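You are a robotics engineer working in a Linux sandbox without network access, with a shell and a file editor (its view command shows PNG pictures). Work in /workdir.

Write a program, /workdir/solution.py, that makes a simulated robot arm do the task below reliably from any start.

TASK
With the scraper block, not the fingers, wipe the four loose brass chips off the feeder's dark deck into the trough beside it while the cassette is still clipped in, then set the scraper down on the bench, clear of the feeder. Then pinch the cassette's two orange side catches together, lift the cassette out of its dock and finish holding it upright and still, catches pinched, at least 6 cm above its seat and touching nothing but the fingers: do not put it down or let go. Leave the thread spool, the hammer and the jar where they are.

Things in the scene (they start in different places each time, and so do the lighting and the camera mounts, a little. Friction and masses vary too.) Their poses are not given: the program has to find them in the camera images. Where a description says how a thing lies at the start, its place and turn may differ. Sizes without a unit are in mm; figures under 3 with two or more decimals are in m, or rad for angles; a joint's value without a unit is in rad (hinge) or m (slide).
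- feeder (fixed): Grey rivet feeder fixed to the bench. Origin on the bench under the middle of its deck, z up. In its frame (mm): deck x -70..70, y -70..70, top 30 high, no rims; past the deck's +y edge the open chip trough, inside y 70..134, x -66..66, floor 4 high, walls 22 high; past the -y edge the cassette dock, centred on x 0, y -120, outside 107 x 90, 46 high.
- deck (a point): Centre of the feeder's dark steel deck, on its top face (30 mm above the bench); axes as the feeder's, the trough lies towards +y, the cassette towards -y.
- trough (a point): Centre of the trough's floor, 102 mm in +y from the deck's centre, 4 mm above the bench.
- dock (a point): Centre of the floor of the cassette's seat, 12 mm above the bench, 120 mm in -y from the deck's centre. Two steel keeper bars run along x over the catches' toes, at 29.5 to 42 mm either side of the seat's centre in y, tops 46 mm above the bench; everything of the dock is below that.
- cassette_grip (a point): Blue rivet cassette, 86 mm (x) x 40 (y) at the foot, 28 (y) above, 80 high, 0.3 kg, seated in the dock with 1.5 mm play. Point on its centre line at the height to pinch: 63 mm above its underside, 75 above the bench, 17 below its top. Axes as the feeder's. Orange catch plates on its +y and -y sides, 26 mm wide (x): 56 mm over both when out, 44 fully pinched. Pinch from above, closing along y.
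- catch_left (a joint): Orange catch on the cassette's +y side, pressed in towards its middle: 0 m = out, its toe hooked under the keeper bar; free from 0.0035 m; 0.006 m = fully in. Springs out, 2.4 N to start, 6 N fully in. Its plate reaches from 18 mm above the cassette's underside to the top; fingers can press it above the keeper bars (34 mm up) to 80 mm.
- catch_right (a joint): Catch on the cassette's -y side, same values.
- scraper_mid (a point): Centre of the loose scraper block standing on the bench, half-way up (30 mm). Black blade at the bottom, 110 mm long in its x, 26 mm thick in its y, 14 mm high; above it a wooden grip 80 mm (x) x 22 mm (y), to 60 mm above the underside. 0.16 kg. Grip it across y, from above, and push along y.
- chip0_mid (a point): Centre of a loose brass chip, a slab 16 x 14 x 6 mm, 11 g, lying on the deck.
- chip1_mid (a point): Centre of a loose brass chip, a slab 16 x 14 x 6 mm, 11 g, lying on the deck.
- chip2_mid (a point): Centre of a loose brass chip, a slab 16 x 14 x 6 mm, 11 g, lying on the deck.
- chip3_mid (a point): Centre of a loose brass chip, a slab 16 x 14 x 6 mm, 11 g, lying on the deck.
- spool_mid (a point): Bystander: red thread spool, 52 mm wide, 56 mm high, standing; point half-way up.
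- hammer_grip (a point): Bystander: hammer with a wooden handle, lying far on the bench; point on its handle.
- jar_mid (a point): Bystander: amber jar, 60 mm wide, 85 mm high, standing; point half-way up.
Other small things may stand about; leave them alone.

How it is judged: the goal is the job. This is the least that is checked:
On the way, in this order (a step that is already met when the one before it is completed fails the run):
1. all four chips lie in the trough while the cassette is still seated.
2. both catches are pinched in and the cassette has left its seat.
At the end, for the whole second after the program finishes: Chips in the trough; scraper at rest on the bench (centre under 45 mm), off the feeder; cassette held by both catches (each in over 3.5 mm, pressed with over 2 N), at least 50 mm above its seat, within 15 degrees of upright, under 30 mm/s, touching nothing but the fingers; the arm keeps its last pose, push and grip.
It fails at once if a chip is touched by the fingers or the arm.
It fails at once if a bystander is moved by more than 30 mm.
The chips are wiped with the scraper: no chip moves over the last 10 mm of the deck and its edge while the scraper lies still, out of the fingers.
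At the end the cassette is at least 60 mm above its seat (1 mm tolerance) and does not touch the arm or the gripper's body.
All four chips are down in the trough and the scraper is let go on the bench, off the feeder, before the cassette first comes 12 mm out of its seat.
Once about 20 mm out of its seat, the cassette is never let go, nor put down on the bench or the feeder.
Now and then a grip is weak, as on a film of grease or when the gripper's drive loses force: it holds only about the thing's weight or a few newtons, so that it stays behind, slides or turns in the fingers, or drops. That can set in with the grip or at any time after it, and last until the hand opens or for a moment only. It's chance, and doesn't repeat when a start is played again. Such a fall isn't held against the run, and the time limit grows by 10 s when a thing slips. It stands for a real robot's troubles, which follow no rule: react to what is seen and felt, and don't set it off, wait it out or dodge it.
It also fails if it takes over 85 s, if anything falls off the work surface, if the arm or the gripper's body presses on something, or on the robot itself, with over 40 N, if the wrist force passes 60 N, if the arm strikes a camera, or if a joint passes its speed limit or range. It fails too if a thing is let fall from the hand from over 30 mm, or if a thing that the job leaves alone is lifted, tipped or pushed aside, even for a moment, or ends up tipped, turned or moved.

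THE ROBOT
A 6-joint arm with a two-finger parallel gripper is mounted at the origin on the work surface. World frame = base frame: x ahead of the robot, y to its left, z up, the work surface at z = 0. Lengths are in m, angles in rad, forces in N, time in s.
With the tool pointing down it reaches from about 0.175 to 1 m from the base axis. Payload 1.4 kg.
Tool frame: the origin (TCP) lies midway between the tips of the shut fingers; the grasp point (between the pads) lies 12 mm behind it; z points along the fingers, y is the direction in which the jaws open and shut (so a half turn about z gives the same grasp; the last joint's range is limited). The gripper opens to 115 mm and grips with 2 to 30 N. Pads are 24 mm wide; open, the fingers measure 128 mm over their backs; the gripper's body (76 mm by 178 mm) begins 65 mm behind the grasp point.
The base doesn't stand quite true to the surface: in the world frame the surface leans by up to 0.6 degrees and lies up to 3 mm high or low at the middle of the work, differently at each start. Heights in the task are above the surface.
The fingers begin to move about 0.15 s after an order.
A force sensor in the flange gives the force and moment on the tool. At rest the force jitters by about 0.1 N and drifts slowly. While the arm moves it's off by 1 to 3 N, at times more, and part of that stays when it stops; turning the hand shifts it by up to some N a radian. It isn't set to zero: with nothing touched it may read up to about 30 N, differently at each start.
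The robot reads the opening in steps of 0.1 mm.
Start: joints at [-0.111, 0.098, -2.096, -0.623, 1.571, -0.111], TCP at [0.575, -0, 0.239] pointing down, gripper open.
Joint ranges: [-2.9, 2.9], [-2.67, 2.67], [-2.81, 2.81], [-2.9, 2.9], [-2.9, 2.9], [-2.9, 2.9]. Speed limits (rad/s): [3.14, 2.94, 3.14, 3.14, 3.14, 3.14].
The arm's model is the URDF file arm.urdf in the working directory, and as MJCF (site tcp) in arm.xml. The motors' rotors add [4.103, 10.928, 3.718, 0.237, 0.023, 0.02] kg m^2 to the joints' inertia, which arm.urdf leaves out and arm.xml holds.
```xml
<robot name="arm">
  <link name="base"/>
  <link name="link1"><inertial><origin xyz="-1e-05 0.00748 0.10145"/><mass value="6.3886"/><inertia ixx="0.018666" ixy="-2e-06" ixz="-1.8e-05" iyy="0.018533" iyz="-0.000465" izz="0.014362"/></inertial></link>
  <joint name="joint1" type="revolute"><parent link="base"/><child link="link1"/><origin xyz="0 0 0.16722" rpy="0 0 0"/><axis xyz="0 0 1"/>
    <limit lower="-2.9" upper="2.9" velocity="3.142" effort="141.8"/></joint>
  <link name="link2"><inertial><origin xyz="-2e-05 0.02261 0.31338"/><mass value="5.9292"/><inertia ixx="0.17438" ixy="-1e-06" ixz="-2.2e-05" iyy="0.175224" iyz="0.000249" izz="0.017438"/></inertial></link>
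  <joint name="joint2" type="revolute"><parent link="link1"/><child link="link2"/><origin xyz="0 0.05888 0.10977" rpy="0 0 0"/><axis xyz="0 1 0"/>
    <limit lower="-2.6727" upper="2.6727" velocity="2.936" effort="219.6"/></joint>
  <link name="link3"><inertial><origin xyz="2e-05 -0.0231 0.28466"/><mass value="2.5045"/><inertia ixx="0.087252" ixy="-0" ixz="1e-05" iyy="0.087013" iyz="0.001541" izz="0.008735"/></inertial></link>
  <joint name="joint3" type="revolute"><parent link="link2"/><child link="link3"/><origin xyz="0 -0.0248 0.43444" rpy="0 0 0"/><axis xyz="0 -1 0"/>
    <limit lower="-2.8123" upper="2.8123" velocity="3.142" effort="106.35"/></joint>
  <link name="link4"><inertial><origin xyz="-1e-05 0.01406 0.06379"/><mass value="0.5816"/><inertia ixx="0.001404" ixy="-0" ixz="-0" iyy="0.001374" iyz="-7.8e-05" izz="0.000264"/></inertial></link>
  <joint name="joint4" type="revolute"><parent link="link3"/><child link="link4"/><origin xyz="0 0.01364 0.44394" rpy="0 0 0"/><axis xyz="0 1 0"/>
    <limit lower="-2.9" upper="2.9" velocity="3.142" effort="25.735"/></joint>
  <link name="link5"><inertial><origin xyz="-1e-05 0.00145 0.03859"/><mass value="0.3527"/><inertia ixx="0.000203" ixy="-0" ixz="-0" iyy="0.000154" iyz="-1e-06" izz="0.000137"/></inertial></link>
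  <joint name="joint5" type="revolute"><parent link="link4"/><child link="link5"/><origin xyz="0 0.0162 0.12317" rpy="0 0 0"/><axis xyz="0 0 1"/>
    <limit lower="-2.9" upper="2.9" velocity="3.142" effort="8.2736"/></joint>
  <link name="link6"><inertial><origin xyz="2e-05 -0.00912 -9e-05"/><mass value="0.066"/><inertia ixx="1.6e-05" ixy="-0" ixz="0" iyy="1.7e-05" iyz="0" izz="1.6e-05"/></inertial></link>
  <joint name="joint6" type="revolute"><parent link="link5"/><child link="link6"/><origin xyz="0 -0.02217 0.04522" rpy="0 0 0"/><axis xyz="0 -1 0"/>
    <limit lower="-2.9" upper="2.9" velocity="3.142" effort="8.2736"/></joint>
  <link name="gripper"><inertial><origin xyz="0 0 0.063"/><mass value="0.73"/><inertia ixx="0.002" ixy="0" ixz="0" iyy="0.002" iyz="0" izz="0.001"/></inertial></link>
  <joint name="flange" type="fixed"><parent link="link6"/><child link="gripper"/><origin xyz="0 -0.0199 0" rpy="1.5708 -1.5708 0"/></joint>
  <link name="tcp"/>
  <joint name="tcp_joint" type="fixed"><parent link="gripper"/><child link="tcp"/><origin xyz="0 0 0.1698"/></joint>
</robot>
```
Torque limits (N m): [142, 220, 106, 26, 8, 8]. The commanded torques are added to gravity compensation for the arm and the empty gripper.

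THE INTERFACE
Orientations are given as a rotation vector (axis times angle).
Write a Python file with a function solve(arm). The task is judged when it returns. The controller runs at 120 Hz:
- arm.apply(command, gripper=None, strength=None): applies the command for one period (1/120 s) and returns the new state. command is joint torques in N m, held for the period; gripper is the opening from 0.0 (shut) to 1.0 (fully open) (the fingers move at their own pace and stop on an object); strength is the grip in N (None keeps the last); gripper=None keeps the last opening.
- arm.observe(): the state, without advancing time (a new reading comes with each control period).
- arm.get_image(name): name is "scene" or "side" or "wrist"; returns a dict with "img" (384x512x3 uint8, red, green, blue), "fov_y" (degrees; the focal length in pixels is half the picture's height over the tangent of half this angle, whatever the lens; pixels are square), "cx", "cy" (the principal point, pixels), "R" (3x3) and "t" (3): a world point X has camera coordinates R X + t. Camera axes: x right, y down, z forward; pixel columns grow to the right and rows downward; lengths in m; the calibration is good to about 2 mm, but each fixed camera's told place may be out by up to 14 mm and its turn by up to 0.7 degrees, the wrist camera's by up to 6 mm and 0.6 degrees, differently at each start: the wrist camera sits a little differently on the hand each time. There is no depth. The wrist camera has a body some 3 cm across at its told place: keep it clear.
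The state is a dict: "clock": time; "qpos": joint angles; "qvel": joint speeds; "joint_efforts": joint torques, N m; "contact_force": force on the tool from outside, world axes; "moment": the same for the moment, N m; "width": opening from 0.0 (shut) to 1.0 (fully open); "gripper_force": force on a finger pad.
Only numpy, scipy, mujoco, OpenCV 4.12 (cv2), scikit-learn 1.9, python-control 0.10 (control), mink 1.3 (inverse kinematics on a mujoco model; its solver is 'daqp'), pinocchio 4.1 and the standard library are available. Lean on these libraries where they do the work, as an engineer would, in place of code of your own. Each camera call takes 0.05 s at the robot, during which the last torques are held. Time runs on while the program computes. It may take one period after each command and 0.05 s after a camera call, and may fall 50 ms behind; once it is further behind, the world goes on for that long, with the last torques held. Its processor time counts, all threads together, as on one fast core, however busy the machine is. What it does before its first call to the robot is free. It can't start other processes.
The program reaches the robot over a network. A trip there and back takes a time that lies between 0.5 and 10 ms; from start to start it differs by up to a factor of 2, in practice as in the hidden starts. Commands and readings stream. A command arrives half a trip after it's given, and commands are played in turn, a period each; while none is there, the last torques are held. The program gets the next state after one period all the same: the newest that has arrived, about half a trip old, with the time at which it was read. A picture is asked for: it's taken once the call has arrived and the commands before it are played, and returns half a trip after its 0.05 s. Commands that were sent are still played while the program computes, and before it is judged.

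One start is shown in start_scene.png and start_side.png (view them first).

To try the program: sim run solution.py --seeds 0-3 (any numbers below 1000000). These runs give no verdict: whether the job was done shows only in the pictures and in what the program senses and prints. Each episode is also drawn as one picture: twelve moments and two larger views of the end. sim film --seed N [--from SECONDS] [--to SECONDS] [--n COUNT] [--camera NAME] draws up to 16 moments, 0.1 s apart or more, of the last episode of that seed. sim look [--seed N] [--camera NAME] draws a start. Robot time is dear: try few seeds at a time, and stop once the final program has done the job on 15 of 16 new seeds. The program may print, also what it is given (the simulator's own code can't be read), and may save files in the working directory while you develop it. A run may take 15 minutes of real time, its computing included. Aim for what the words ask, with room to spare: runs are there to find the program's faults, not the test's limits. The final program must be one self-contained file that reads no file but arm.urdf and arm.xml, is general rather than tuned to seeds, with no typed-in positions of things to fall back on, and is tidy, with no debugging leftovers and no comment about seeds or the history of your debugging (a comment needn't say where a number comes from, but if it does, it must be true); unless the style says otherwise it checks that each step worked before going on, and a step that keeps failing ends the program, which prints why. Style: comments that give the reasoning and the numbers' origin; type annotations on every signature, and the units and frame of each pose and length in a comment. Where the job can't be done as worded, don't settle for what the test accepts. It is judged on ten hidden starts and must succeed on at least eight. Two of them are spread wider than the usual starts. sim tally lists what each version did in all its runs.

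View /workdir/start_scene.png

View /workdir/start_side.png

```bash
cd /workdir; ls -la; cat arm.xml; sim --help; nproc; python -V
```

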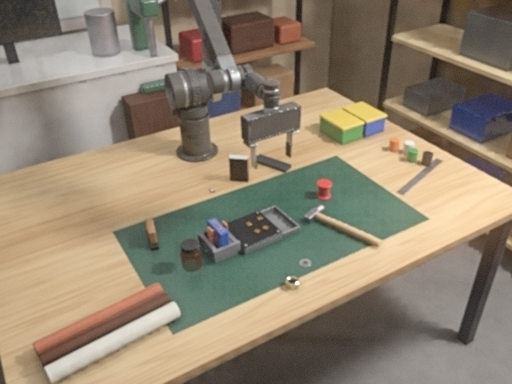

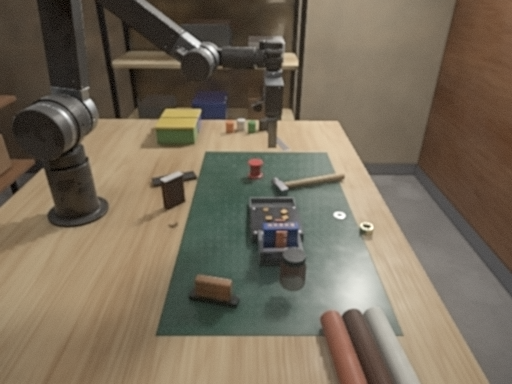

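```text
total 552
drwxr-xr-x  3 agent agent   4096 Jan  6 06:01 .
drwxr-xr-x 23 root  root    4096 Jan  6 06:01 ..
-rw-r--r--  1 agent agent   3050 Jan  1  1970 arm.urdf
-rw-r--r--  1 agent agent   2087 Jan  1  1970 arm.xml
drwxr-xr-x  2 agent agent   4096 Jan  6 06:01 pics
-rw-r--r--  1 agent agent 275985 Jan  1  1970 start_scene.png
-rw-r--r--  1 agent agent 263750 Jan  1  1970 start_side.png
<mujoco model="arm">
  <compiler angle="radian" eulerseq="XYZ"/>
  <worldbody>
    <body name="link1" pos="0 0 0.16722" euler="0 0 0">
      <joint name="joint1" axis="0 0 1" range="-2.9 2.9" armature="4.1"/>
      <inertial pos="-1e-05 0.00748 0.10145" mass="6.3886" fullinertia="0.018666 0.018533 0.014362 -2e-06 -1.8e-05 -0.000465"/>
      <body name="link2" pos="0 0.05888 0.10977" euler="0 0 0">
        <joint name="joint2" axis="0 1 0" range="-2.6727 2.6727" armature="10.9"/>
        <inertial pos="-2e-05 0.02261 0.31338" mass="5.9292" fullinertia="0.17438 0.175224 0.017438 -1e-06 -2.2e-05 0.000249"/>
        <body name="link3" pos="0 -0.0248 0.43444" euler="0 0 0">
          <joint name="joint3" axis="0 -1 0" range="-2.8123 2.8123" armature="3.72"/>
          <inertial pos="2e-05 -0.0231 0.28466" mass="2.5045" fullinertia="0.087252 0.087013 0.008735 -0 1e-05 0.001541"/>
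          <body name="link4" pos="0 0.01364 0.44394" euler="0 0 0">
            <joint name="joint4" axis="0 1 0" range="-2.9 2.9" armature="0.237"/>
            <inertial pos="-1e-05 0.01406 0.06379" mass="0.5816" fullinertia="0.001404 0.001374 0.000264 -0 -0 -7.8e-05"/>
            <body name="link5" pos="0 0.0162 0.12317" euler="0 0 0">
              <joint name="joint5" axis="0 0 1" range="-2.9 2.9" armature="0.0234"/>
              <inertial pos="-1e-05 0.00145 0.03859" mass="0.3527" fullinertia="0.000203 0.000154 0.000137 -0 -0 -1e-06"/>
              <body name="link6" pos="0 -0.02217 0.04522" euler="0 0 0">
                <joint name="joint6" axis="0 -1 0" range="-2.9 2.9" armature="0.0195"/>
                <inertial pos="2e-05 -0.00912 -9e-05" mass="0.066" fullinertia="1.6e-05 1.7e-05 1.6e-05 -0 0 0"/>
                <body name="gripper" pos="0 -0.0199 0" euler="1.5708 -1.5708 0">
                  <inertial pos="0 0 0.063" mass="0.73" diaginertia="0.002 0.002 0.001"/>
                  <site name="tcp" pos="0 0 0.1698"/>
                </body>
              </body>
            </body>
          </body>
        </body>
      </body>
    </body>
  </worldbody>
</mujoco>usage: sim [-h] {run,look,film,tally} ...

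positional arguments:
  {run,look,film,tally}

options:
  -h, --help            show this help message and exit
4
Python 3.13.15
```

```bash
cd /workdir; sim run --help; sim look --help; sim film --help; sim tally; ls pics; for s in 0 1 2 3 4 5; do sim look --seed $s; done; ls pics
```

```text
usage: sim run [-h] [--seeds SEEDS] [--film] program

positional arguments:
  program

options:
  -h, --help     show this help message and exit
  --seeds SEEDS
  --film
usage: sim look [-h] [--seed SEED] [--camera CAMERA]

options:
  -h, --help       show this help message and exit
  --seed SEED
  --camera CAMERA
usage: sim film [-h] [--seed SEED] [--from START] [--to STOP] [--n N]
                [--camera CAMERA]

options:
  -h, --help       show this help message and exit
  --seed SEED
  --from START
  --to STOP
  --n N
  --camera CAMERA
no runs yet
picture: /workdir/pics/look_1.png
picture: /workdir/pics/look_2.png
picture: /workdir/pics/look_3.png
picture: /workdir/pics/look_4.png
picture: /workdir/pics/look_5.png
picture: /workdir/pics/look_6.png
look_1.png
look_2.png
look_3.png
look_4.png
look_5.png
look_6.png
```

View /workdir/pics/look_1.png

View /workdir/pics/look_2.png

```bash
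cd /workdir; python -c "
import cv2
for i in range(1,7): print(cv2.imread(f'pics/look_{i}.png').shape)"
```

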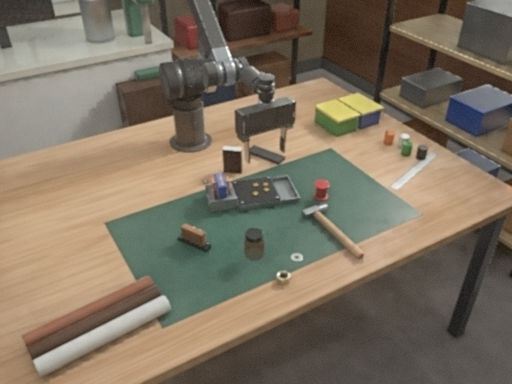

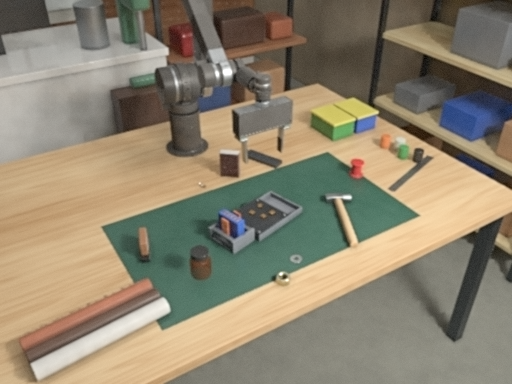

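```text
(384, 512, 3)
(384, 512, 3)
(384, 512, 3)
(384, 512, 3)
(384, 512, 3)
(384, 512, 3)
```

```bash
cd /workdir; for s in 6 7 8 9 10 11; do sim look --seed $s; done; sim look --seed 0 --camera wrist; python -c "
import cv2,numpy as np
im=[cv2.imread(f'pics/look_{i}.png')[110:340,70:440] for i in range(1,13)]
m=np.vstack([np.hstack(im[i*3:i*3+3]) for i in range(4)])
cv2.imwrite('pics/m.png',cv2.resize(m,None,fx=1.5,fy=1.5,interpolation=cv2.INTER_CUBIC))"
```

View /workdir/pics/m.png

View /workdir/pics/look_13.png

```text
picture: /workdir/pics/look_7.png
picture: /workdir/pics/look_8.png
picture: /workdir/pics/look_9.png
picture: /workdir/pics/look_10.png
picture: /workdir/pics/look_11.png
picture: /workdir/pics/look_12.png
picture: /workdir/pics/look_13.png
```

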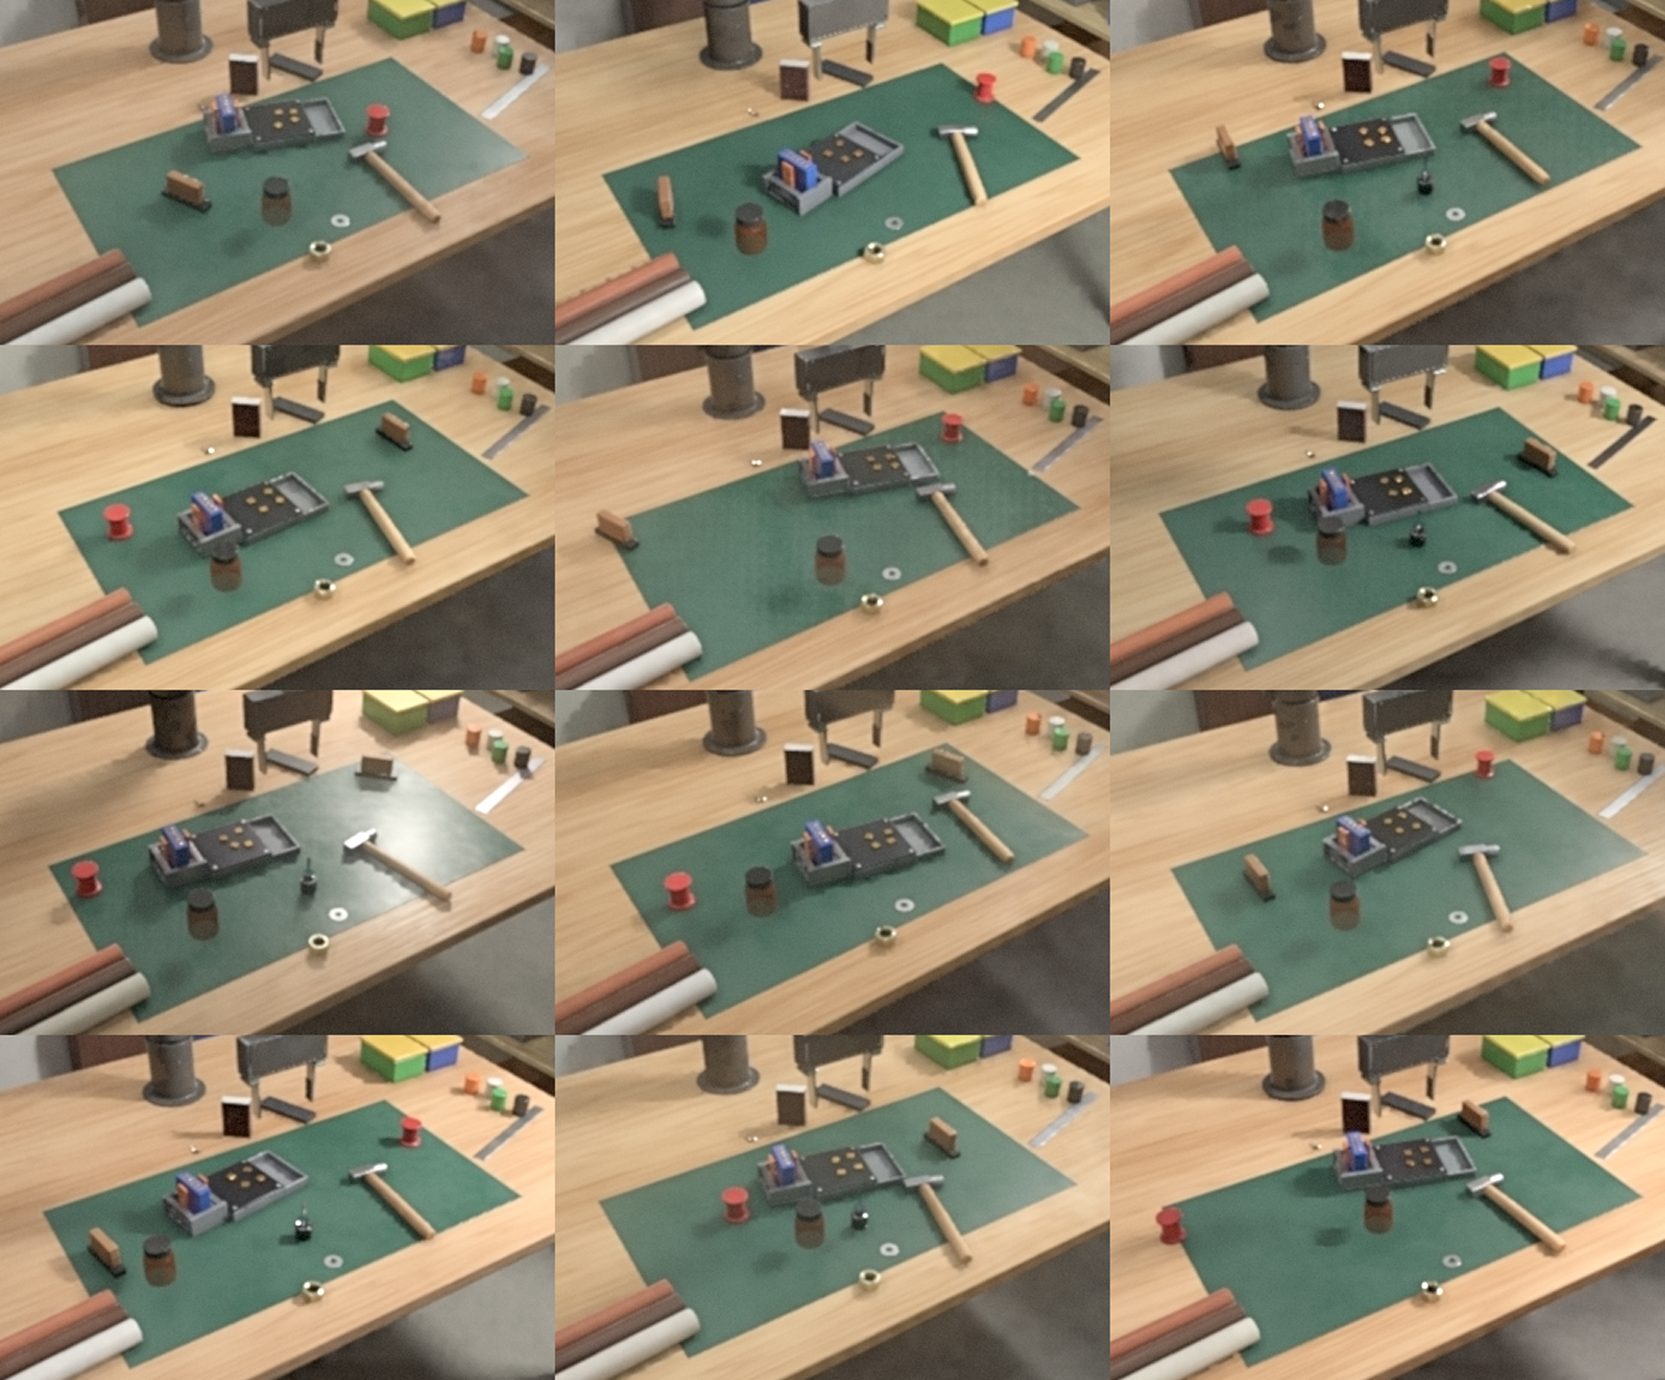

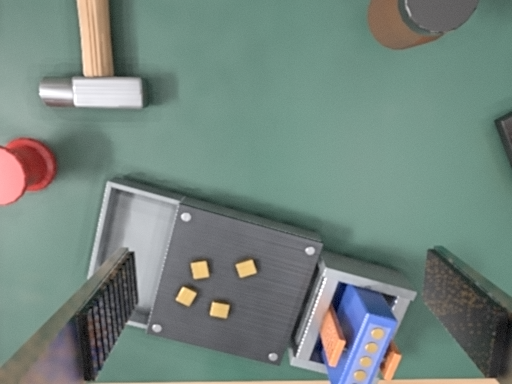

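```bash
mkdir -p /workdir/dev/data; cd /workdir; cat > dev/probe1.py <<'E'
import numpy as np, mujoco, mink, pickle, time, os
from scipy.spatial.transform import Rotation as Rot
DT=1/120
m=mujoco.MjModel.from_xml_path('arm.xml'); m.opt.gravity[:]=0
d=mujoco.MjData(m); cfg=mink.Configuration(m)
task=mink.FrameTask('tcp','site',1.0,0.5)
lim=[mink.ConfigurationLimit(m)]
def fk(q):
    d.qpos[:]=q; mujoco.mj_kinematics(m,d); return d.site_xpos[0].copy(), d.site_xmat[0].reshape(3,3).copy()
def ik(p,R,q,n=2):
    cfg.update(q); task.set_target(mink.SE3.from_rotation_and_translation(mink.SO3.from_matrix(R),p))
    for _ in range(n): cfg.integrate_inplace(mink.solve_ik(cfg,[task],1.0,'daqp',1e-6,limits=lim),1.0)
    return cfg.q.copy()
ik(*fk(np.array([-0.111, 0.098, -2.096, -0.623, 1.571, -0.111])),np.array([-0.111, 0.098, -2.096, -0.623, 1.571, -0.111]))
def solve(arm):
    s=arm.observe(); print(s)
    q0=np.array(s['qpos']); p0,R0=fk(q0); print(p0,R0)
    log=[];shots=[]
    S=dict(s=s,qd=q0.copy(),vd=np.zeros(6),I=np.zeros(6),p=p0,R=R0,g=1.0)
    M=np.zeros((6,6))
    def step(qn):
        s=S['s']; q=np.array(s['qpos']); v=np.array(s['qvel'])
        vd=(qn-S['qd'])/DT; ad=(vd-S['vd'])/DT
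        d.qpos[:]=q; d.qvel[:]=v; mujoco.mj_forward(m,d); mujoco.mj_fullM(m,d,M) if False else None
        Mm=np.zeros((6,6))
        for i in range(6):
            e=np.zeros(6);e[i]=1;r=np.zeros(6);mujoco.mj_mulM(m,d,r,e);Mm[:,i]=r
        Mm2=Mm+np.diag([0,0,0,0.05,0.015,0.008])
        e=S['qd']-S['vd']*DT-q
        S['I']+=Mm2@(2500*e)*DT
        tau=Mm@ad+Mm2@(500*e+36*(S['vd']-v))+S['I']+d.qfrc_bias
        S['qd']=qn;S['vd']=vd
        S['s']=arm.apply(tau,gripper=S['g'])
        log.append(np.r_[s['clock'],q,v,e,tau,s['contact_force'],s['moment'],s['width'],s['gripper_force'],s['joint_efforts'],vd,ad,S['I']])
    def move(p,R,T):
        pa,Ra=S['p'],S['R']; w=Rot.from_matrix(R@Ra.T).as_rotvec(); n=int(T/DT)
        for i in range(1,n+1):
            u=i/n; u=u**3*(10-15*u+6*u*u)
            step(ik(pa+(np.array(p)-pa)*u,Rot.from_rotvec(w*u).as_matrix()@Ra,S['qd']))
        S['p'],S['R']=np.array(p),R
    def hold(T):
        for _ in range(int(T/DT)): step(S['qd'])
    def shot(n):
        im=arm.get_image(n); im=dict(im); im['name']=n; im['q']=np.array(S['s']['qpos']); im['tcp']=fk(im['q']); shots.append(im); return im
    for n in('scene','side','wrist'):
        im=shot(n); hold(0.05)
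        R,t=np.array(im['R']),np.array(im['t']); print(n,im['fov_y'],im['cx'],im['cy'],'pos',-R.T@t,'\n',R)
    print('cam in tcp',R0.T@(-R.T@t-p0),'\n',R0.T@R.T)
    yaw=lambda a:Rot.from_euler('z',a).as_matrix()@R0
    for p,a,T in [((0.48,0,0.45),0,1.3),((0.48,0.25,0.42),0,1.3),((0.48,-0.25,0.42),0,1.8),((0.5,-0.05,0.2),0,1.5),((0.55,-0.05,0.2),1.3,1.5),((0.55,0.05,0.2),-1.3,2.2)]:
        move(p,yaw(a),T); hold(0.3); shot('wrist'); hold(0.05)
    S['g']=0.0; hold(1.5); shot('wrist'); S['g']=0.4; hold(1.0);shot('wrist')
    k=len(os.listdir('dev/data'))
    pickle.dump(dict(log=np.array(log),shots=shots),open(f'dev/data/p1_{k}_{os.getpid()}.pkl','wb'))
E
sim run dev/probe1.py --seeds 0; ls dev/data
```

```text
seed 0: ran (16.32 s)
  peaks (forces smoothed over 0.04 s; joint_speed as a share of its limit): {'wrist_N': 0.72, 'joint_speed': 0.76}
  printed:
    {'clock': 0.0, 'qpos': array([-0.11140641,  0.09858245, -2.09713809, -0.62241831,  1.57080286,
           -0.11142506]), 'qvel': array([ 1.04129026e-03, -6.01844100e-04, -2.10210934e-03, -8.69608090e-04,
           -1.72867928e-03, -6.81817357e-05]), 'joint_efforts': array([-9.78394206e-02, -1.76185083e+01,  1.41119873e+01, -2.28873270e+00,
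           -6.54360621e-03,  2.25801049e-03]), 'contact_force': array([  6.13619202,  11.63593069, -19.48011515]), 'moment': array([ 0.2161625 , -0.1603797 , -0.02624751]), 'gripper_force': 0.0, 'width': 0.9998262380538663}
    [5.74224896e-01 8.24314148e-05 2.37308556e-01] [[ 9.99996901e-01  1.46110887e-05 -2.48964001e-03]
     [ 1.53300554e-05 -9.99999958e-01  2.88764561e-04]
     [-2.48963569e-03 -2.88801833e-04 -9.99996859e-01]]
    scene 41.35979553549897 261.87350066785217 197.32301983502634 pos [ 1.68579622 -0.69597484  1.05163172] 
     [[ 0.52081469  0.85360427  0.01057372]
     [ 0.50212313 -0.29629943 -0.81245247]
     [-0.69037991  0.42844649 -0.58293154]]
    side 53.08313752131875 258.3119758617941 188.69514438353718 pos [ 0.53519236 -1.01936046  0.59232931] 
     [[ 0.99980677 -0.01949062  0.00255735]
     [-0.00657794 -0.4543114  -0.89081866]
     [ 0.01852444  0.8906297  -0.45435182]]
    wrist 51.22182455069524 258.14157975034436 195.7044444871517 pos [0.64294967 0.00692504 0.38673011] 
     [[ 2.36451355e-03 -9.99997029e-01  5.92514097e-04]
     [-9.66367627e-01 -2.13262730e-03  2.57155715e-01]
     [-2.57153688e-01 -1.18063461e-03 -9.66369798e-01]]
    cam in tcp [ 0.06835266 -0.00688476 -0.14959021] 
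     [[ 2.34770107e-03 -9.67004888e-01 -2.54747000e-01]
     [ 9.99996851e-01  2.04424048e-03  1.45596664e-03]
     [-8.87162727e-04 -2.54749616e-01  9.67006642e-01]]
seed 0 drawn, picture: /workdir/pics/film_1_0.png
1 run
p1_0_1649.pkl
```

```bash
cd /workdir; cat > dev/show.py <<'E'
import pickle,sys,cv2,numpy as np
D=pickle.load(open(sys.argv[1],'rb'))
ims=[s['img'][:,:,::-1] for s in D['shots'] if s['name']=='wrist']
while len(ims)%3: ims.append(ims[0]*0)
cv2.imwrite('pics/m.png',np.vstack([np.hstack(ims[i:i+3]) for i in range(0,len(ims),3)]))
E
python dev/show.py dev/data/p1_0*.pkl; python -c "import matplotlib; print(matplotlib.__version__)"
python - <<'E'
import pickle,glob,numpy as np
np.set_printoptions(precision=3,suppress=True,linewidth=200)
D=pickle.load(open(glob.glob('/workdir/dev/data/p1_0*')[0],'rb'));L=D['log']
print(np.unique(np.round(np.diff(L[:,0]),4),return_counts=True))
for r in L[::24]: print('%.2f'%r[0],'e',r[13:19]*1e3,'vd',r[39:45].round(1),'I',r[51:57].round(2),'F',r[25:28].round(1),r[31:33])
E
```

View /workdir/pics/m.png

```text
3.11.2
(array([0.008, 0.008, 0.067, 0.067, 0.075]), array([1142,  569,    1,    6,    3]))
0.00 e [0. 0. 0. 0. 0. 0.] vd [0. 0. 0. 0. 0. 0.] I [0. 0. 0. 0. 0. 0.] F [  6.1  11.6 -19.5] [1. 0.]
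0.38 e [-0.033 -0.146  0.008  0.159  0.008 -0.032] vd [-0. -0. -0.  0. -0. -0.] I [-0.03 -0.1   0.04  0.   -0.   -0.  ] F [  6.2  11.5 -19.6] [1. 0.]
0.58 e [-0.63  -0.001  0.014  1.132 -0.015 -0.918] vd [-0.  -0.3  0.   0.3 -0.  -0. ] I [-0.69 -1.63  0.04  0.19 -0.01 -0.  ] F [  5.5  12.1 -21.3] [1. 0.]
0.78 e [-0.227 -0.05   0.189  0.552 -0.013 -4.221] vd [-0.  -0.6  0.1  0.7 -0.  -0. ] I [-1.7  -1.28  0.7   0.29 -0.02 -0.04] F [  5.4  12.2 -20.1] [1. 0.]
0.98 e [-0.016 -0.378 -0.034  0.472 -0.024 -3.343] vd [-0.  -0.6  0.2  0.8 -0.  -0. ] I [-1.91 -2.81  0.81  0.36 -0.02 -0.11] F [  5.8  11.3 -20.8] [1. 0.]
1.18 e [-0.029 -0.294  0.142  0.488 -0.031 -0.565] vd [-0.  -0.4  0.3  0.7 -0.  -0. ] I [-1.98 -5.27  0.99  0.42 -0.02 -0.13] F [  6.3  11.6 -19.7] [1. 0.]
1.38 e [ 0.029 -0.031  0.23   0.109 -0.044  0.114] vd [-0.  -0.2  0.2  0.3 -0.  -0. ] I [-1.99 -6.32  1.5   0.45 -0.02 -0.13] F [  6.2  12.7 -19.7] [1. 0.]
1.58 e [-0.001  0.15   0.13  -0.323 -0.044  0.171] vd [-0. -0.  0.  0. -0. -0.] I [-1.93 -5.89  1.91  0.42 -0.02 -0.13] F [  6.1  12.  -19.7] [1. 0.]
1.78 e [ 0.046  0.258 -0.274 -0.623 -0.054  0.154] vd [0. 0. 0. 0. 0. 0.] I [-1.9  -4.49  1.59  0.35 -0.02 -0.13] F [  5.8  11.9 -20.3] [1. 0.]
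2.04 e [ 0.058  0.235 -0.289 -0.614 -0.07   0.154] vd [ 0.  0. -0. -0.  0.  0.] I [-1.8  -2.88  0.95  0.28 -0.02 -0.13] F [  6.1  11.8 -20.2] [1. 0.]
2.24 e [ 0.936  0.459 -0.645 -2.382  0.026 11.998] vd [ 0.2  0.  -0.  -0.   0.   0.2] I [-0.09 -0.98 -0.17  0.15 -0.01 -0.07] F [  5.9  10.5 -19.4] [1. 0.]
2.44 e [ 0.306  0.277 -0.118 -1.519  0.193  9.569] vd [ 0.6  0.1 -0.  -0.1  0.   0.6] I [ 1.05  2.28 -0.96 -0.21  0.    0.1 ] F [  6.   11.5 -20.3] [1. 0.]
2.64 e [ 0.437 -0.059  0.754  0.1    0.493  3.79 ] vd [ 0.7  0.2  0.1 -0.2  0.   0.7] I [ 1.87  2.6  -0.76 -0.31  0.02  0.19] F [  6.1  11.1 -19.8] [1. 0.]
2.84 e [0.416 0.087 0.336 0.003 0.822 0.604] vd [ 0.6  0.3  0.1 -0.2  0.   0.6] I [ 3.02  2.59  0.65 -0.34  0.04  0.22] F [  5.8  11.4 -19.7] [1. 0.]
3.04 e [ 0.193  0.243  0.225 -0.055  1.045 -1.797] vd [ 0.3  0.2  0.1 -0.1  0.   0.3] I [ 3.7   3.66  1.17 -0.35  0.07  0.21] F [  6.   12.3 -18.9] [1. 0.]
3.24 e [-0.22   0.127  0.044  0.009  1.126 -2.756] vd [ 0.  0.  0. -0.  0.  0.] I [ 3.66  5.08  1.44 -0.35  0.1   0.18] F [  6.   11.6 -19.4] [1. 0.]
3.44 e [-0.52  -0.238 -0.115  0.176  0.459 -2.551] vd [0. 0. 0. 0. 0. 0.] I [ 2.83  4.83  1.37 -0.34  0.11  0.14] F [  5.8  11.4 -19.5] [1. 0.]
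3.64 e [-0.536 -0.232 -0.138  0.184  0.302 -2.545] vd [0. 0. 0. 0. 0. 0.] I [ 1.58  3.43  1.11 -0.31  0.11  0.1 ] F [  5.7  11.3 -19.5] [1. 0.]
3.91 e [-0.893 -0.85  -0.811  0.565  0.268 -6.323] vd [-0.1 -0.1 -0.   0.  -0.  -0.1] I [-0.12  0.68  0.38 -0.27  0.1   0.06] F [  6.2  12.5 -20. ] [1. 0.]
4.11 e [-0.149 -0.122 -0.126  2.364  0.155 -8.703] vd [-0.4 -0.2 -0.2  0.  -0.  -0.4] I [-1.18 -1.92 -0.7   0.05  0.1  -0.09] F [  6.5  12.7 -19.2] [1. 0.]
4.31 e [-0.142 -0.129 -0.151  0.661 -0.095 -4.305] vd [-0.7 -0.3 -0.2  0.1 -0.  -0.7] I [-1.41 -2.48 -0.97  0.28  0.1  -0.17] F [  6.1  12.9 -20.2] [1. 0.]
4.51 e [-0.357 -0.28  -0.199  0.152 -0.487 -3.175] vd [-1.  -0.2 -0.1  0.1 -0.  -1. ] I [-2.01 -3.83 -1.4   0.33  0.08 -0.22] F [  6.3  12.6 -20.2] [1. 0.]
4.71 e [-0.375  0.186  0.3   -0.328 -0.997 -1.855] vd [-1.1  0.1  0.1 -0.  -0.  -1.1] I [-2.95 -5.14 -1.64  0.34  0.06 -0.26] F [  5.6  11.2 -19. ] [1. 0.]
4.91 e [-0.294  0.718  0.55  -2.362 -1.48   0.585] vd [-0.8  0.3  0.2 -0.1 -0.  -0.8] I [-4.   -0.55  0.02 -0.06  0.02 -0.27] F [  6.9  11.4 -19.4] [1. 0.]
5.11 e [ 0.011  0.388  0.336 -0.633 -1.786  2.59 ] vd [-0.5  0.3  0.2 -0.1 -0.  -0.5] I [-4.45  2.64  0.95 -0.29 -0.02 -0.24] F [  4.9  11.4 -20.4] [1. 0.]
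5.31 e [ 0.283  0.264  0.202 -0.093 -1.957  3.157] vd [-0.2  0.1  0.1 -0.  -0.  -0.2] I [-4.13  4.53  1.46 -0.34 -0.07 -0.2 ] F [  6.5  11.1 -20.5] [1. 0.]
5.51 e [ 0.365 -0.031 -0.005  0.063 -1.302  2.521] vd [-0.  0.  0. -0. -0. -0.] I [-3.35  5.2   1.65 -0.35 -0.1  -0.16] F [  6.   11.8 -19.6] [1. 0.]
5.71 e [ 0.432 -0.196 -0.191  0.078 -0.216  2.317] vd [0. 0. 0. 0. 0. 0.] I [-2.4   4.28  1.37 -0.33 -0.11 -0.13] F [  6.1  12.  -19.7] [1. 0.]
5.97 e [ 0.432 -0.205 -0.196  0.081 -0.184  2.317] vd [ 0. -0. -0. -0.  0.  0.] I [-1.36  2.99  0.99 -0.31 -0.11 -0.09] F [  6.   11.9 -19.6] [1. 0.]
6.17 e [ 0.787 -0.752 -0.595 -0.069 -0.155  7.925] vd [ 0.1 -0.  -0.2 -0.1  0.   0.1] I [ 0.47  0.12 -0.18 -0.31 -0.1  -0.04] F [  5.7  11.2 -18.6] [1. 0.]
6.37 e [ 0.158 -0.267 -0.067 -0.042 -0.073  7.26 ] vd [ 0.3 -0.  -0.4 -0.4  0.   0.3] I [ 1.41 -2.82 -0.51 -0.32 -0.09  0.09] F [  5.6  10.6 -19. ] [1. 0.]
6.57 e [ 0.229  0.753 -0.148 -0.424  0.062  2.545] vd [ 0.4  0.1 -0.6 -0.6  0.   0.4] I [ 1.78 -2.36 -0.75 -0.34 -0.09  0.16] F [  4.9  10.3 -19.4] [1. 0.]
6.77 e [ 0.254  0.219 -0.276 -0.414  0.277  1.123] vd [ 0.5  0.2 -0.5 -0.7  0.   0.5] I [ 2.23  1.21 -1.37 -0.37 -0.08  0.18] F [  5.9  10.9 -19.9] [1. 0.]
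6.97 e [ 0.17   0.18  -0.222 -0.341  0.488 -0.014] vd [ 0.4  0.3 -0.3 -0.6  0.   0.4] I [ 2.75  2.36 -1.96 -0.4  -0.07  0.19] F [  5.9  11.7 -19.5] [1. 0.]
7.17 e [ 0.072  0.268  0.061 -0.143  0.62  -1.148] vd [ 0.2  0.2 -0.1 -0.3  0.   0.2] I [ 3.07  3.89 -2.12 -0.42 -0.05  0.18] F [  6.3  12.7 -18.6] [1. 0.]
7.37 e [-0.164  0.105  0.172  0.215  0.689 -1.767] vd [ 0.  0. -0. -0.  0.  0.] I [ 2.97  5.32 -1.9  -0.41 -0.03  0.16] F [  5.9  11.8 -19.6] [1. 0.]
7.57 e [-0.306 -0.252  0.217  0.479  0.691 -1.64 ] vd [0. 0. 0. 0. 0. 0.] I [ 2.39  4.75 -1.54 -0.37 -0.02  0.13] F [  6.2  11.3 -19.3] [1. 0.]
7.77 e [-0.297 -0.262  0.218  0.478  0.69  -1.641] vd [0. 0. 0. 0. 0. 0.] I [ 1.71  3.17 -1.02 -0.31 -0.01  0.11] F [  6.3  11.3 -19.4] [1. 0.]
8.03 e [ -0.132   0.145   0.692   0.484   0.682 -10.038] vd [ 0.   0.   0.   0.  -0.  -0.2] I [ 1.09  2.31 -0.23 -0.27  0.    0.06] F [  6.1  11.4 -19.5] [1. 0.]
8.22 e [  0.242   0.039   0.247   0.556   0.443 -10.468] vd [ 0.   0.1  0.1  0.  -0.  -0.8] I [ 1.54  3.    0.85 -0.21  0.02 -0.11] F [  4.4  12.  -18.9] [1. 0.]
8.43 e [ 0.067  0.033  0.079  0.92  -0.075 -6.667] vd [ 0.   0.1  0.1  0.  -0.  -1.4] I [ 1.82  3.12  1.01 -0.1   0.03 -0.23] F [  3.1  11.5 -19.2] [1. 0.]
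8.62 e [ 0.002  0.039  0.12   1.671 -0.72  -4.046] vd [ 0.   0.1  0.1  0.  -0.  -1.6] I [ 1.91  3.51  1.15  0.12  0.02 -0.3 ] F [  1.   10.1 -20.3] [1. 0.]
8.82 e [ 0.025  0.042  0.067  0.511 -1.18  -0.454] vd [ 0.   0.1  0.1  0.  -0.  -1.4] I [ 1.98  3.79  1.29  0.29 -0.01 -0.34] F [ -0.7  10.2 -20.7] [1. 0.]
9.03 e [-0.023  0.037  0.067  0.054 -1.406  3.34 ] vd [ 0.   0.1  0.1  0.  -0.  -0.8] I [ 1.97  4.06  1.34  0.33 -0.04 -0.31] F [ -2.    8.2 -19.3] [1. 0.]
9.22 e [ 0.008 -0.032 -0.002  0.001 -1.479  5.585] vd [ 0.   0.   0.   0.  -0.  -0.2] I [ 1.93  3.96  1.45  0.33 -0.07 -0.25] F [ -2.5   7.7 -19.7] [1. 0.]
9.43 e [ 0.032 -0.037 -0.101 -0.055 -0.576  5.223] vd [0. 0. 0. 0. 0. 0.] I [ 1.94  3.95  1.31  0.33 -0.1  -0.17] F [ -2.1   7.9 -19.3] [1. 0.]
9.62 e [-0.006 -0.076 -0.123 -0.073 -0.014  5.229] vd [0. 0. 0. 0. 0. 0.] I [ 1.93  3.49  1.1   0.32 -0.11 -0.09] F [ -1.9   8.  -19.3] [1. 0.]
9.88 e [ 0.015 -0.094 -0.125 -0.048  0.054  7.125] vd [ 0.  -0.  -0.   0.   0.   0.1] I [ 1.93  3.02  0.87  0.31 -0.11 -0.02] F [ -2.1   7.6 -19.7] [1. 0.]
10.08 e [-0.04  -0.428 -0.424  0.036  0.083  7.256] vd [ 0.  -0.  -0.   0.   0.   0.5] I [ 1.86  1.72  0.37  0.32 -0.11  0.11] F [ -1.6   8.6 -19.6] [1. 0.]
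10.28 e [-0.023 -0.496 -0.365  0.028  0.214  5.797] vd [ 0.1 -0.  -0.   0.   0.   1.2] I [ 1.81 -2.   -0.73  0.32 -0.1   0.19] F [ -1.2   8.2 -19.8] [1. 0.]
10.48 e [ 0.043 -0.058 -0.053  0.054  0.579  6.002] vd [ 0.1 -0.  -0.   0.   0.   1.8] I [ 1.9  -3.42 -1.1   0.33 -0.09  0.28] F [  0.7  10.  -19.3] [1. 0.]
10.68 e [-0.01   0.015 -0.021 -0.035  1.337  5.126] vd [ 0.1 -0.  -0.   0.   0.   2.2] I [ 1.98 -3.46 -1.19  0.33 -0.07  0.36] F [  3.5  11.  -18.4] [1. 0.]
10.88 e [0.022 0.008 0.018 0.016 2.475 3.091] vd [ 0.2 -0.  -0.  -0.   0.   2.4] I [ 2.06 -3.43 -1.2   0.33 -0.02  0.42] F [  6.   11.1 -19. ] [1. 0.]
11.08 e [ 0.024  0.434  0.357 -0.317  3.207  0.396] vd [ 0.1  0.   0.  -0.   0.   2.2] I [ 2.19 -2.54 -0.94  0.31  0.05  0.44] F [  8.7   9.5 -20.6] [1. 0.]
11.28 e [ 0.029  0.544  0.56  -1.038  0.923 -2.486] vd [ 0.1  0.   0.  -0.   0.   1.8] I [2.22 1.54 0.43 0.19 0.1  0.43] F [ 10.2   8.3 -19.6] [1. 0.]
11.48 e [-0.02   0.115  0.091 -1.804  0.067 -4.79 ] vd [ 0.1  0.   0.  -0.   0.   1.2] I [ 2.23  3.25  1.11 -0.05  0.11  0.37] F [ 11.3   6.6 -20.5] [1. 0.]
11.68 e [ 0.038 -0.028 -0.021 -0.739  0.015 -6.008] vd [ 0.   0.   0.  -0.   0.   0.5] I [ 2.19  3.6   1.17 -0.27  0.11  0.29] F [ 11.9   4.9 -19. ] [1. 0.]
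11.88 e [-0.061 -0.012  0.029 -0.085  0.043 -5.483] vd [ 0.   0.   0.  -0.   0.   0.1] I [ 2.12  3.63  1.21 -0.32  0.11  0.21] F [ 11.9   4.7 -19.9] [1. 0.]
12.08 e [-0.052 -0.073 -0.034 -0.018  0.051 -4.649] vd [0. 0. 0. 0. 0. 0.] I [ 2.    3.43  1.18 -0.33  0.11  0.14] F [ 12.1   4.8 -19.7] [1. 0.]
12.28 e [-0.067 -0.072 -0.054  0.051  0.053 -4.654] vd [0. 0. 0. 0. 0. 0.] I [ 1.84  2.99  1.1  -0.33  0.11  0.08] F [ 12.2   4.9 -19.9] [1. 0.]
12.54 e [-0.072 -0.085 -0.034  0.035  0.06  -4.646] vd [0. 0. 0. 0. 0. 0.] I [ 1.67  2.57  0.99 -0.32  0.11  0.01] F [ 12.1   4.9 -19.9] [1. 0.]
12.74 e [-0.064 -0.07  -0.071  0.038  0.026 -4.645] vd [0. 0. 0. 0. 0. 0.] I [ 1.51  2.14  0.88 -0.32  0.11 -0.06] F [ 12.2   4.9 -19.7] [0.794 0.   ]
12.94 e [-0.095 -0.086 -0.044  0.042  0.067 -2.37 ] vd [0. 0. 0. 0. 0. 0.] I [ 1.35  1.71  0.78 -0.31  0.11 -0.11] F [ 12.1   4.9 -19.8] [0.519 0.   ]
13.14 e [-0.075 -0.07  -0.052  0.037  0.057 -0.267] vd [0. 0. 0. 0. 0. 0.] I [ 1.18  1.28  0.66 -0.3   0.11 -0.13] F [ 12.3   4.9 -19.6] [0.243 0.   ]
13.34 e [-0.066 -0.068 -0.056  0.049  0.054  0.074] vd [0. 0. 0. 0. 0. 0.] I [ 1.02  0.88  0.56 -0.3   0.11 -0.13] F [ 12.    5.  -19.7] [0.015 0.   ]
13.54 e [-0.069 -0.048 -0.05   0.024  0.056  0.094] vd [0. 0. 0. 0. 0. 0.] I [ 0.85  0.43  0.45 -0.29  0.11 -0.13] F [ 11.9   4.7 -19.6] [0.004 0.   ]
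13.74 e [-0.061 -0.065 -0.031  0.047  0.045  0.105] vd [0. 0. 0. 0. 0. 0.] I [ 0.68  0.01  0.35 -0.29  0.11 -0.13] F [ 12.2   4.8 -19.7] [0.004 0.   ]
14.01 e [-0.076 -0.068 -0.046  0.039  0.072  0.101] vd [0. 0. 0. 0. 0. 0.] I [ 0.51 -0.43  0.24 -0.28  0.11 -0.12] F [ 11.9   4.9 -19.7] [0.004 0.   ]
14.21 e [-0.083 -0.066 -0.05   0.046  0.06   0.112] vd [0. 0. 0. 0. 0. 0.] I [ 0.33 -0.85  0.13 -0.27  0.11 -0.12] F [ 12.1   4.8 -19.5] [0.079 0.   ]
14.41 e [-0.077 -0.066 -0.058  0.044  0.056  0.071] vd [0. 0. 0. 0. 0. 0.] I [ 0.17 -1.26  0.03 -0.27  0.11 -0.12] F [ 11.9   5.  -19.6] [0.346 0.   ]
14.61 e [-0.067 -0.077 -0.059  0.046  0.059  0.08 ] vd [0. 0. 0. 0. 0. 0.] I [-0.   -1.71 -0.08 -0.26  0.11 -0.12] F [ 12.    4.8 -19.6] [0.399 0.   ]
14.81 e [-0.065 -0.064 -0.049  0.035  0.045  0.081] vd [0. 0. 0. 0. 0. 0.] I [-0.16 -2.13 -0.19 -0.25  0.11 -0.12] F [ 12.2   4.9 -19.7] [0.4 0. ]
```

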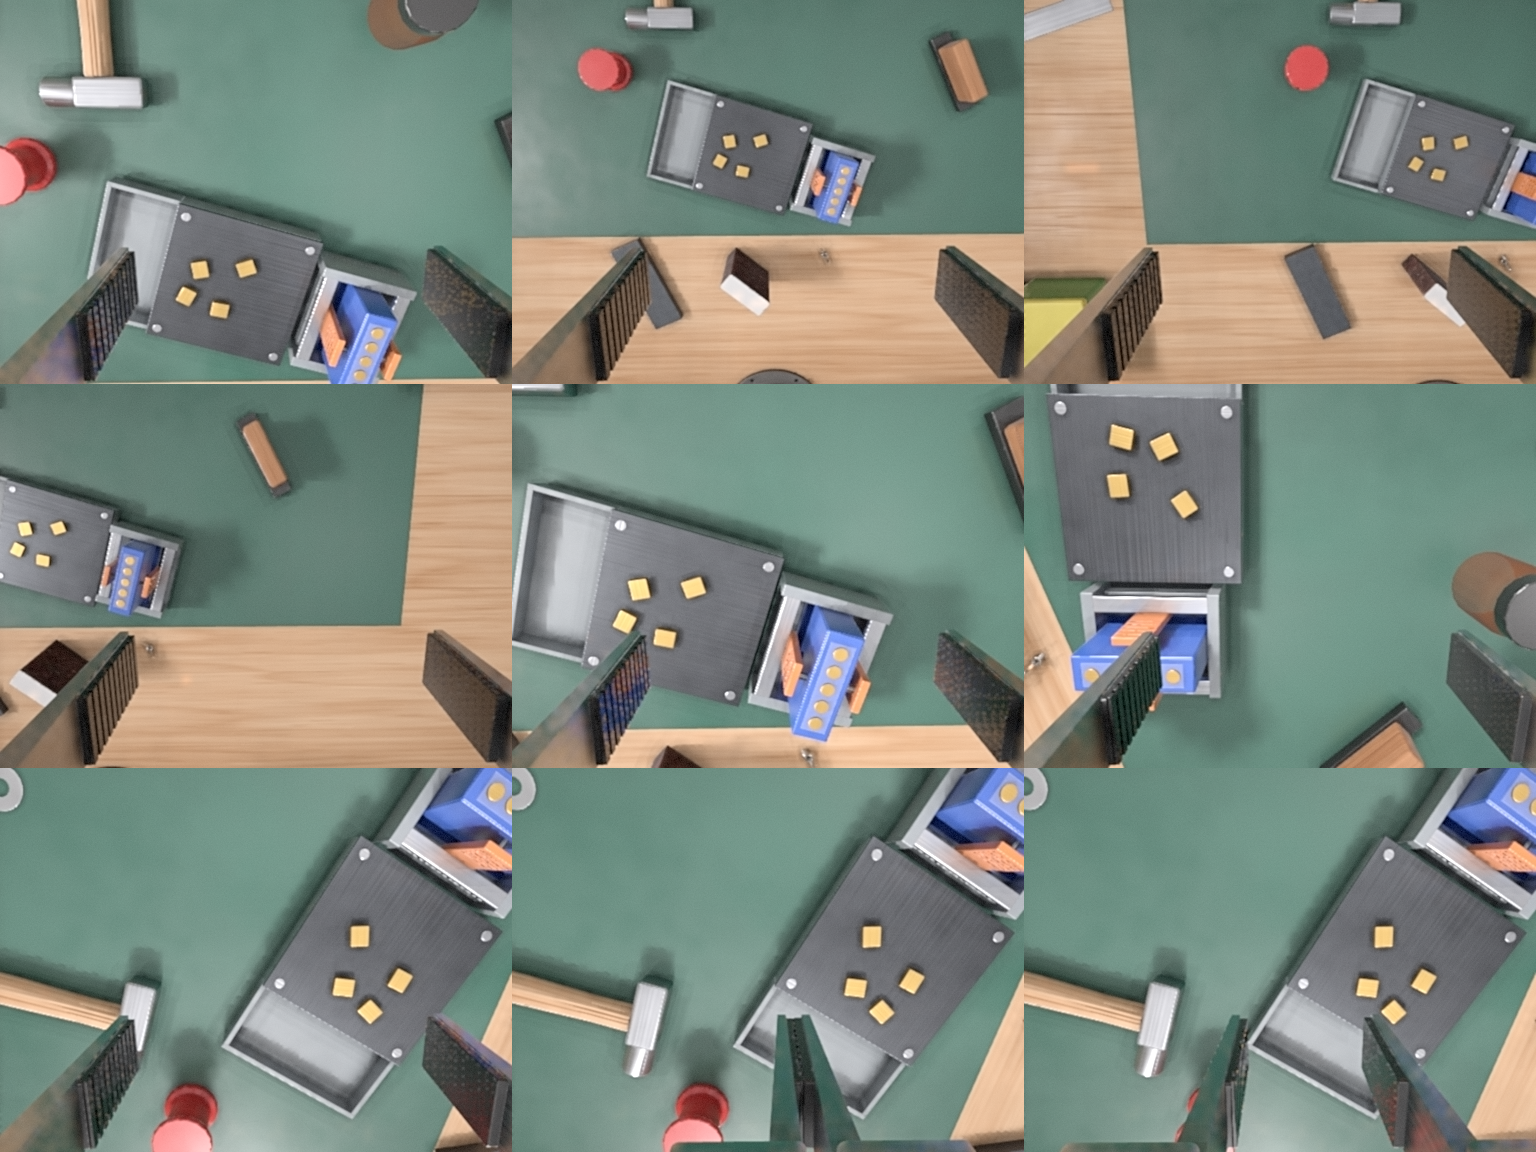

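```bash
cd /workdir; python - <<'E'
import pickle,glob,numpy as np,cv2
np.set_printoptions(precision=4,suppress=True,linewidth=200)
D=pickle.load(open(glob.glob('/workdir/dev/data/p1_0*')[0],'rb'))
W=[s for s in D['shots'] if s['name']=='wrist']
for s in W:
    p,R=s['tcp'];print(R.T@(-s['R'].T@s['t']-p), (R.T@s['R'].T)[0], s['q'],s.keys())
a=cv2.resize(W[4]['img'][80:384,0:400,::-1],None,fx=3,fy=3,interpolation=cv2.INTER_CUBIC)
b=cv2.resize(W[1]['img'][10:162,400:500,::-1],None,fx=6,fy=6,interpolation=cv2.INTER_CUBIC)
cv2.imwrite('pics/m.png',np.hstack([a,b]))
E
```

View /workdir/pics/m.png

```text
[ 0.0684 -0.0069 -0.1496] [ 0.0024 -0.967  -0.2547] [-0.1114  0.0986 -2.0972 -0.6224  1.5708 -0.1114] dict_keys(['img', 'fov_y', 'cx', 'cy', 'R', 't', 'name', 'q', 'tcp'])
[ 0.0684 -0.0069 -0.1496] [ 0.0024 -0.967  -0.2547] [-0.1336 -0.3167 -1.9491 -0.059   1.5708 -0.1337] dict_keys(['img', 'fov_y', 'cx', 'cy', 'R', 't', 'name', 'q', 'tcp'])
[ 0.0684 -0.0069 -0.1496] [ 0.0023 -0.967  -0.2547] [ 0.3619 -0.1576 -1.8955 -0.1649  1.5716  0.3639] dict_keys(['img', 'fov_y', 'cx', 'cy', 'R', 't', 'name', 'q', 'tcp'])
[ 0.0684 -0.0069 -0.1496] [ 0.0024 -0.967  -0.2547] [-0.5985 -0.1575 -1.8953 -0.1649  1.5698 -0.6004] dict_keys(['img', 'fov_y', 'cx', 'cy', 'R', 't', 'name', 'q', 'tcp'])
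[ 0.0684 -0.0069 -0.1496] [ 0.0024 -0.967  -0.2547] [-0.2268  0.0061 -2.3046 -0.7373  1.5698 -0.2255] dict_keys(['img', 'fov_y', 'cx', 'cy', 'R', 't', 'name', 'q', 'tcp'])
[ 0.0684 -0.0069 -0.1496] [ 0.0024 -0.967  -0.2547] [-0.2057  0.1154 -2.187  -0.7312  1.5683 -1.511 ] dict_keys(['img', 'fov_y', 'cx', 'cy', 'R', 't', 'name', 'q', 'tcp'])
[ 0.0684 -0.0069 -0.1496] [ 0.0024 -0.967  -0.2547] [-0.0262  0.1152 -2.1873 -0.7313  1.5732  1.2783] dict_keys(['img', 'fov_y', 'cx', 'cy', 'R', 't', 'name', 'q', 'tcp'])
[ 0.0684 -0.0069 -0.1496] [ 0.0024 -0.967  -0.2547] [-0.0262  0.1152 -2.1873 -0.7313  1.5732  1.2736] dict_keys(['img', 'fov_y', 'cx', 'cy', 'R', 't', 'name', 'q', 'tcp'])
[ 0.0684 -0.0069 -0.1496] [ 0.0024 -0.967  -0.2547] [-0.0262  0.1152 -2.1873 -0.7313  1.5732  1.2736] dict_keys(['img', 'fov_y', 'cx', 'cy', 'R', 't', 'name', 'q', 'tcp'])
```

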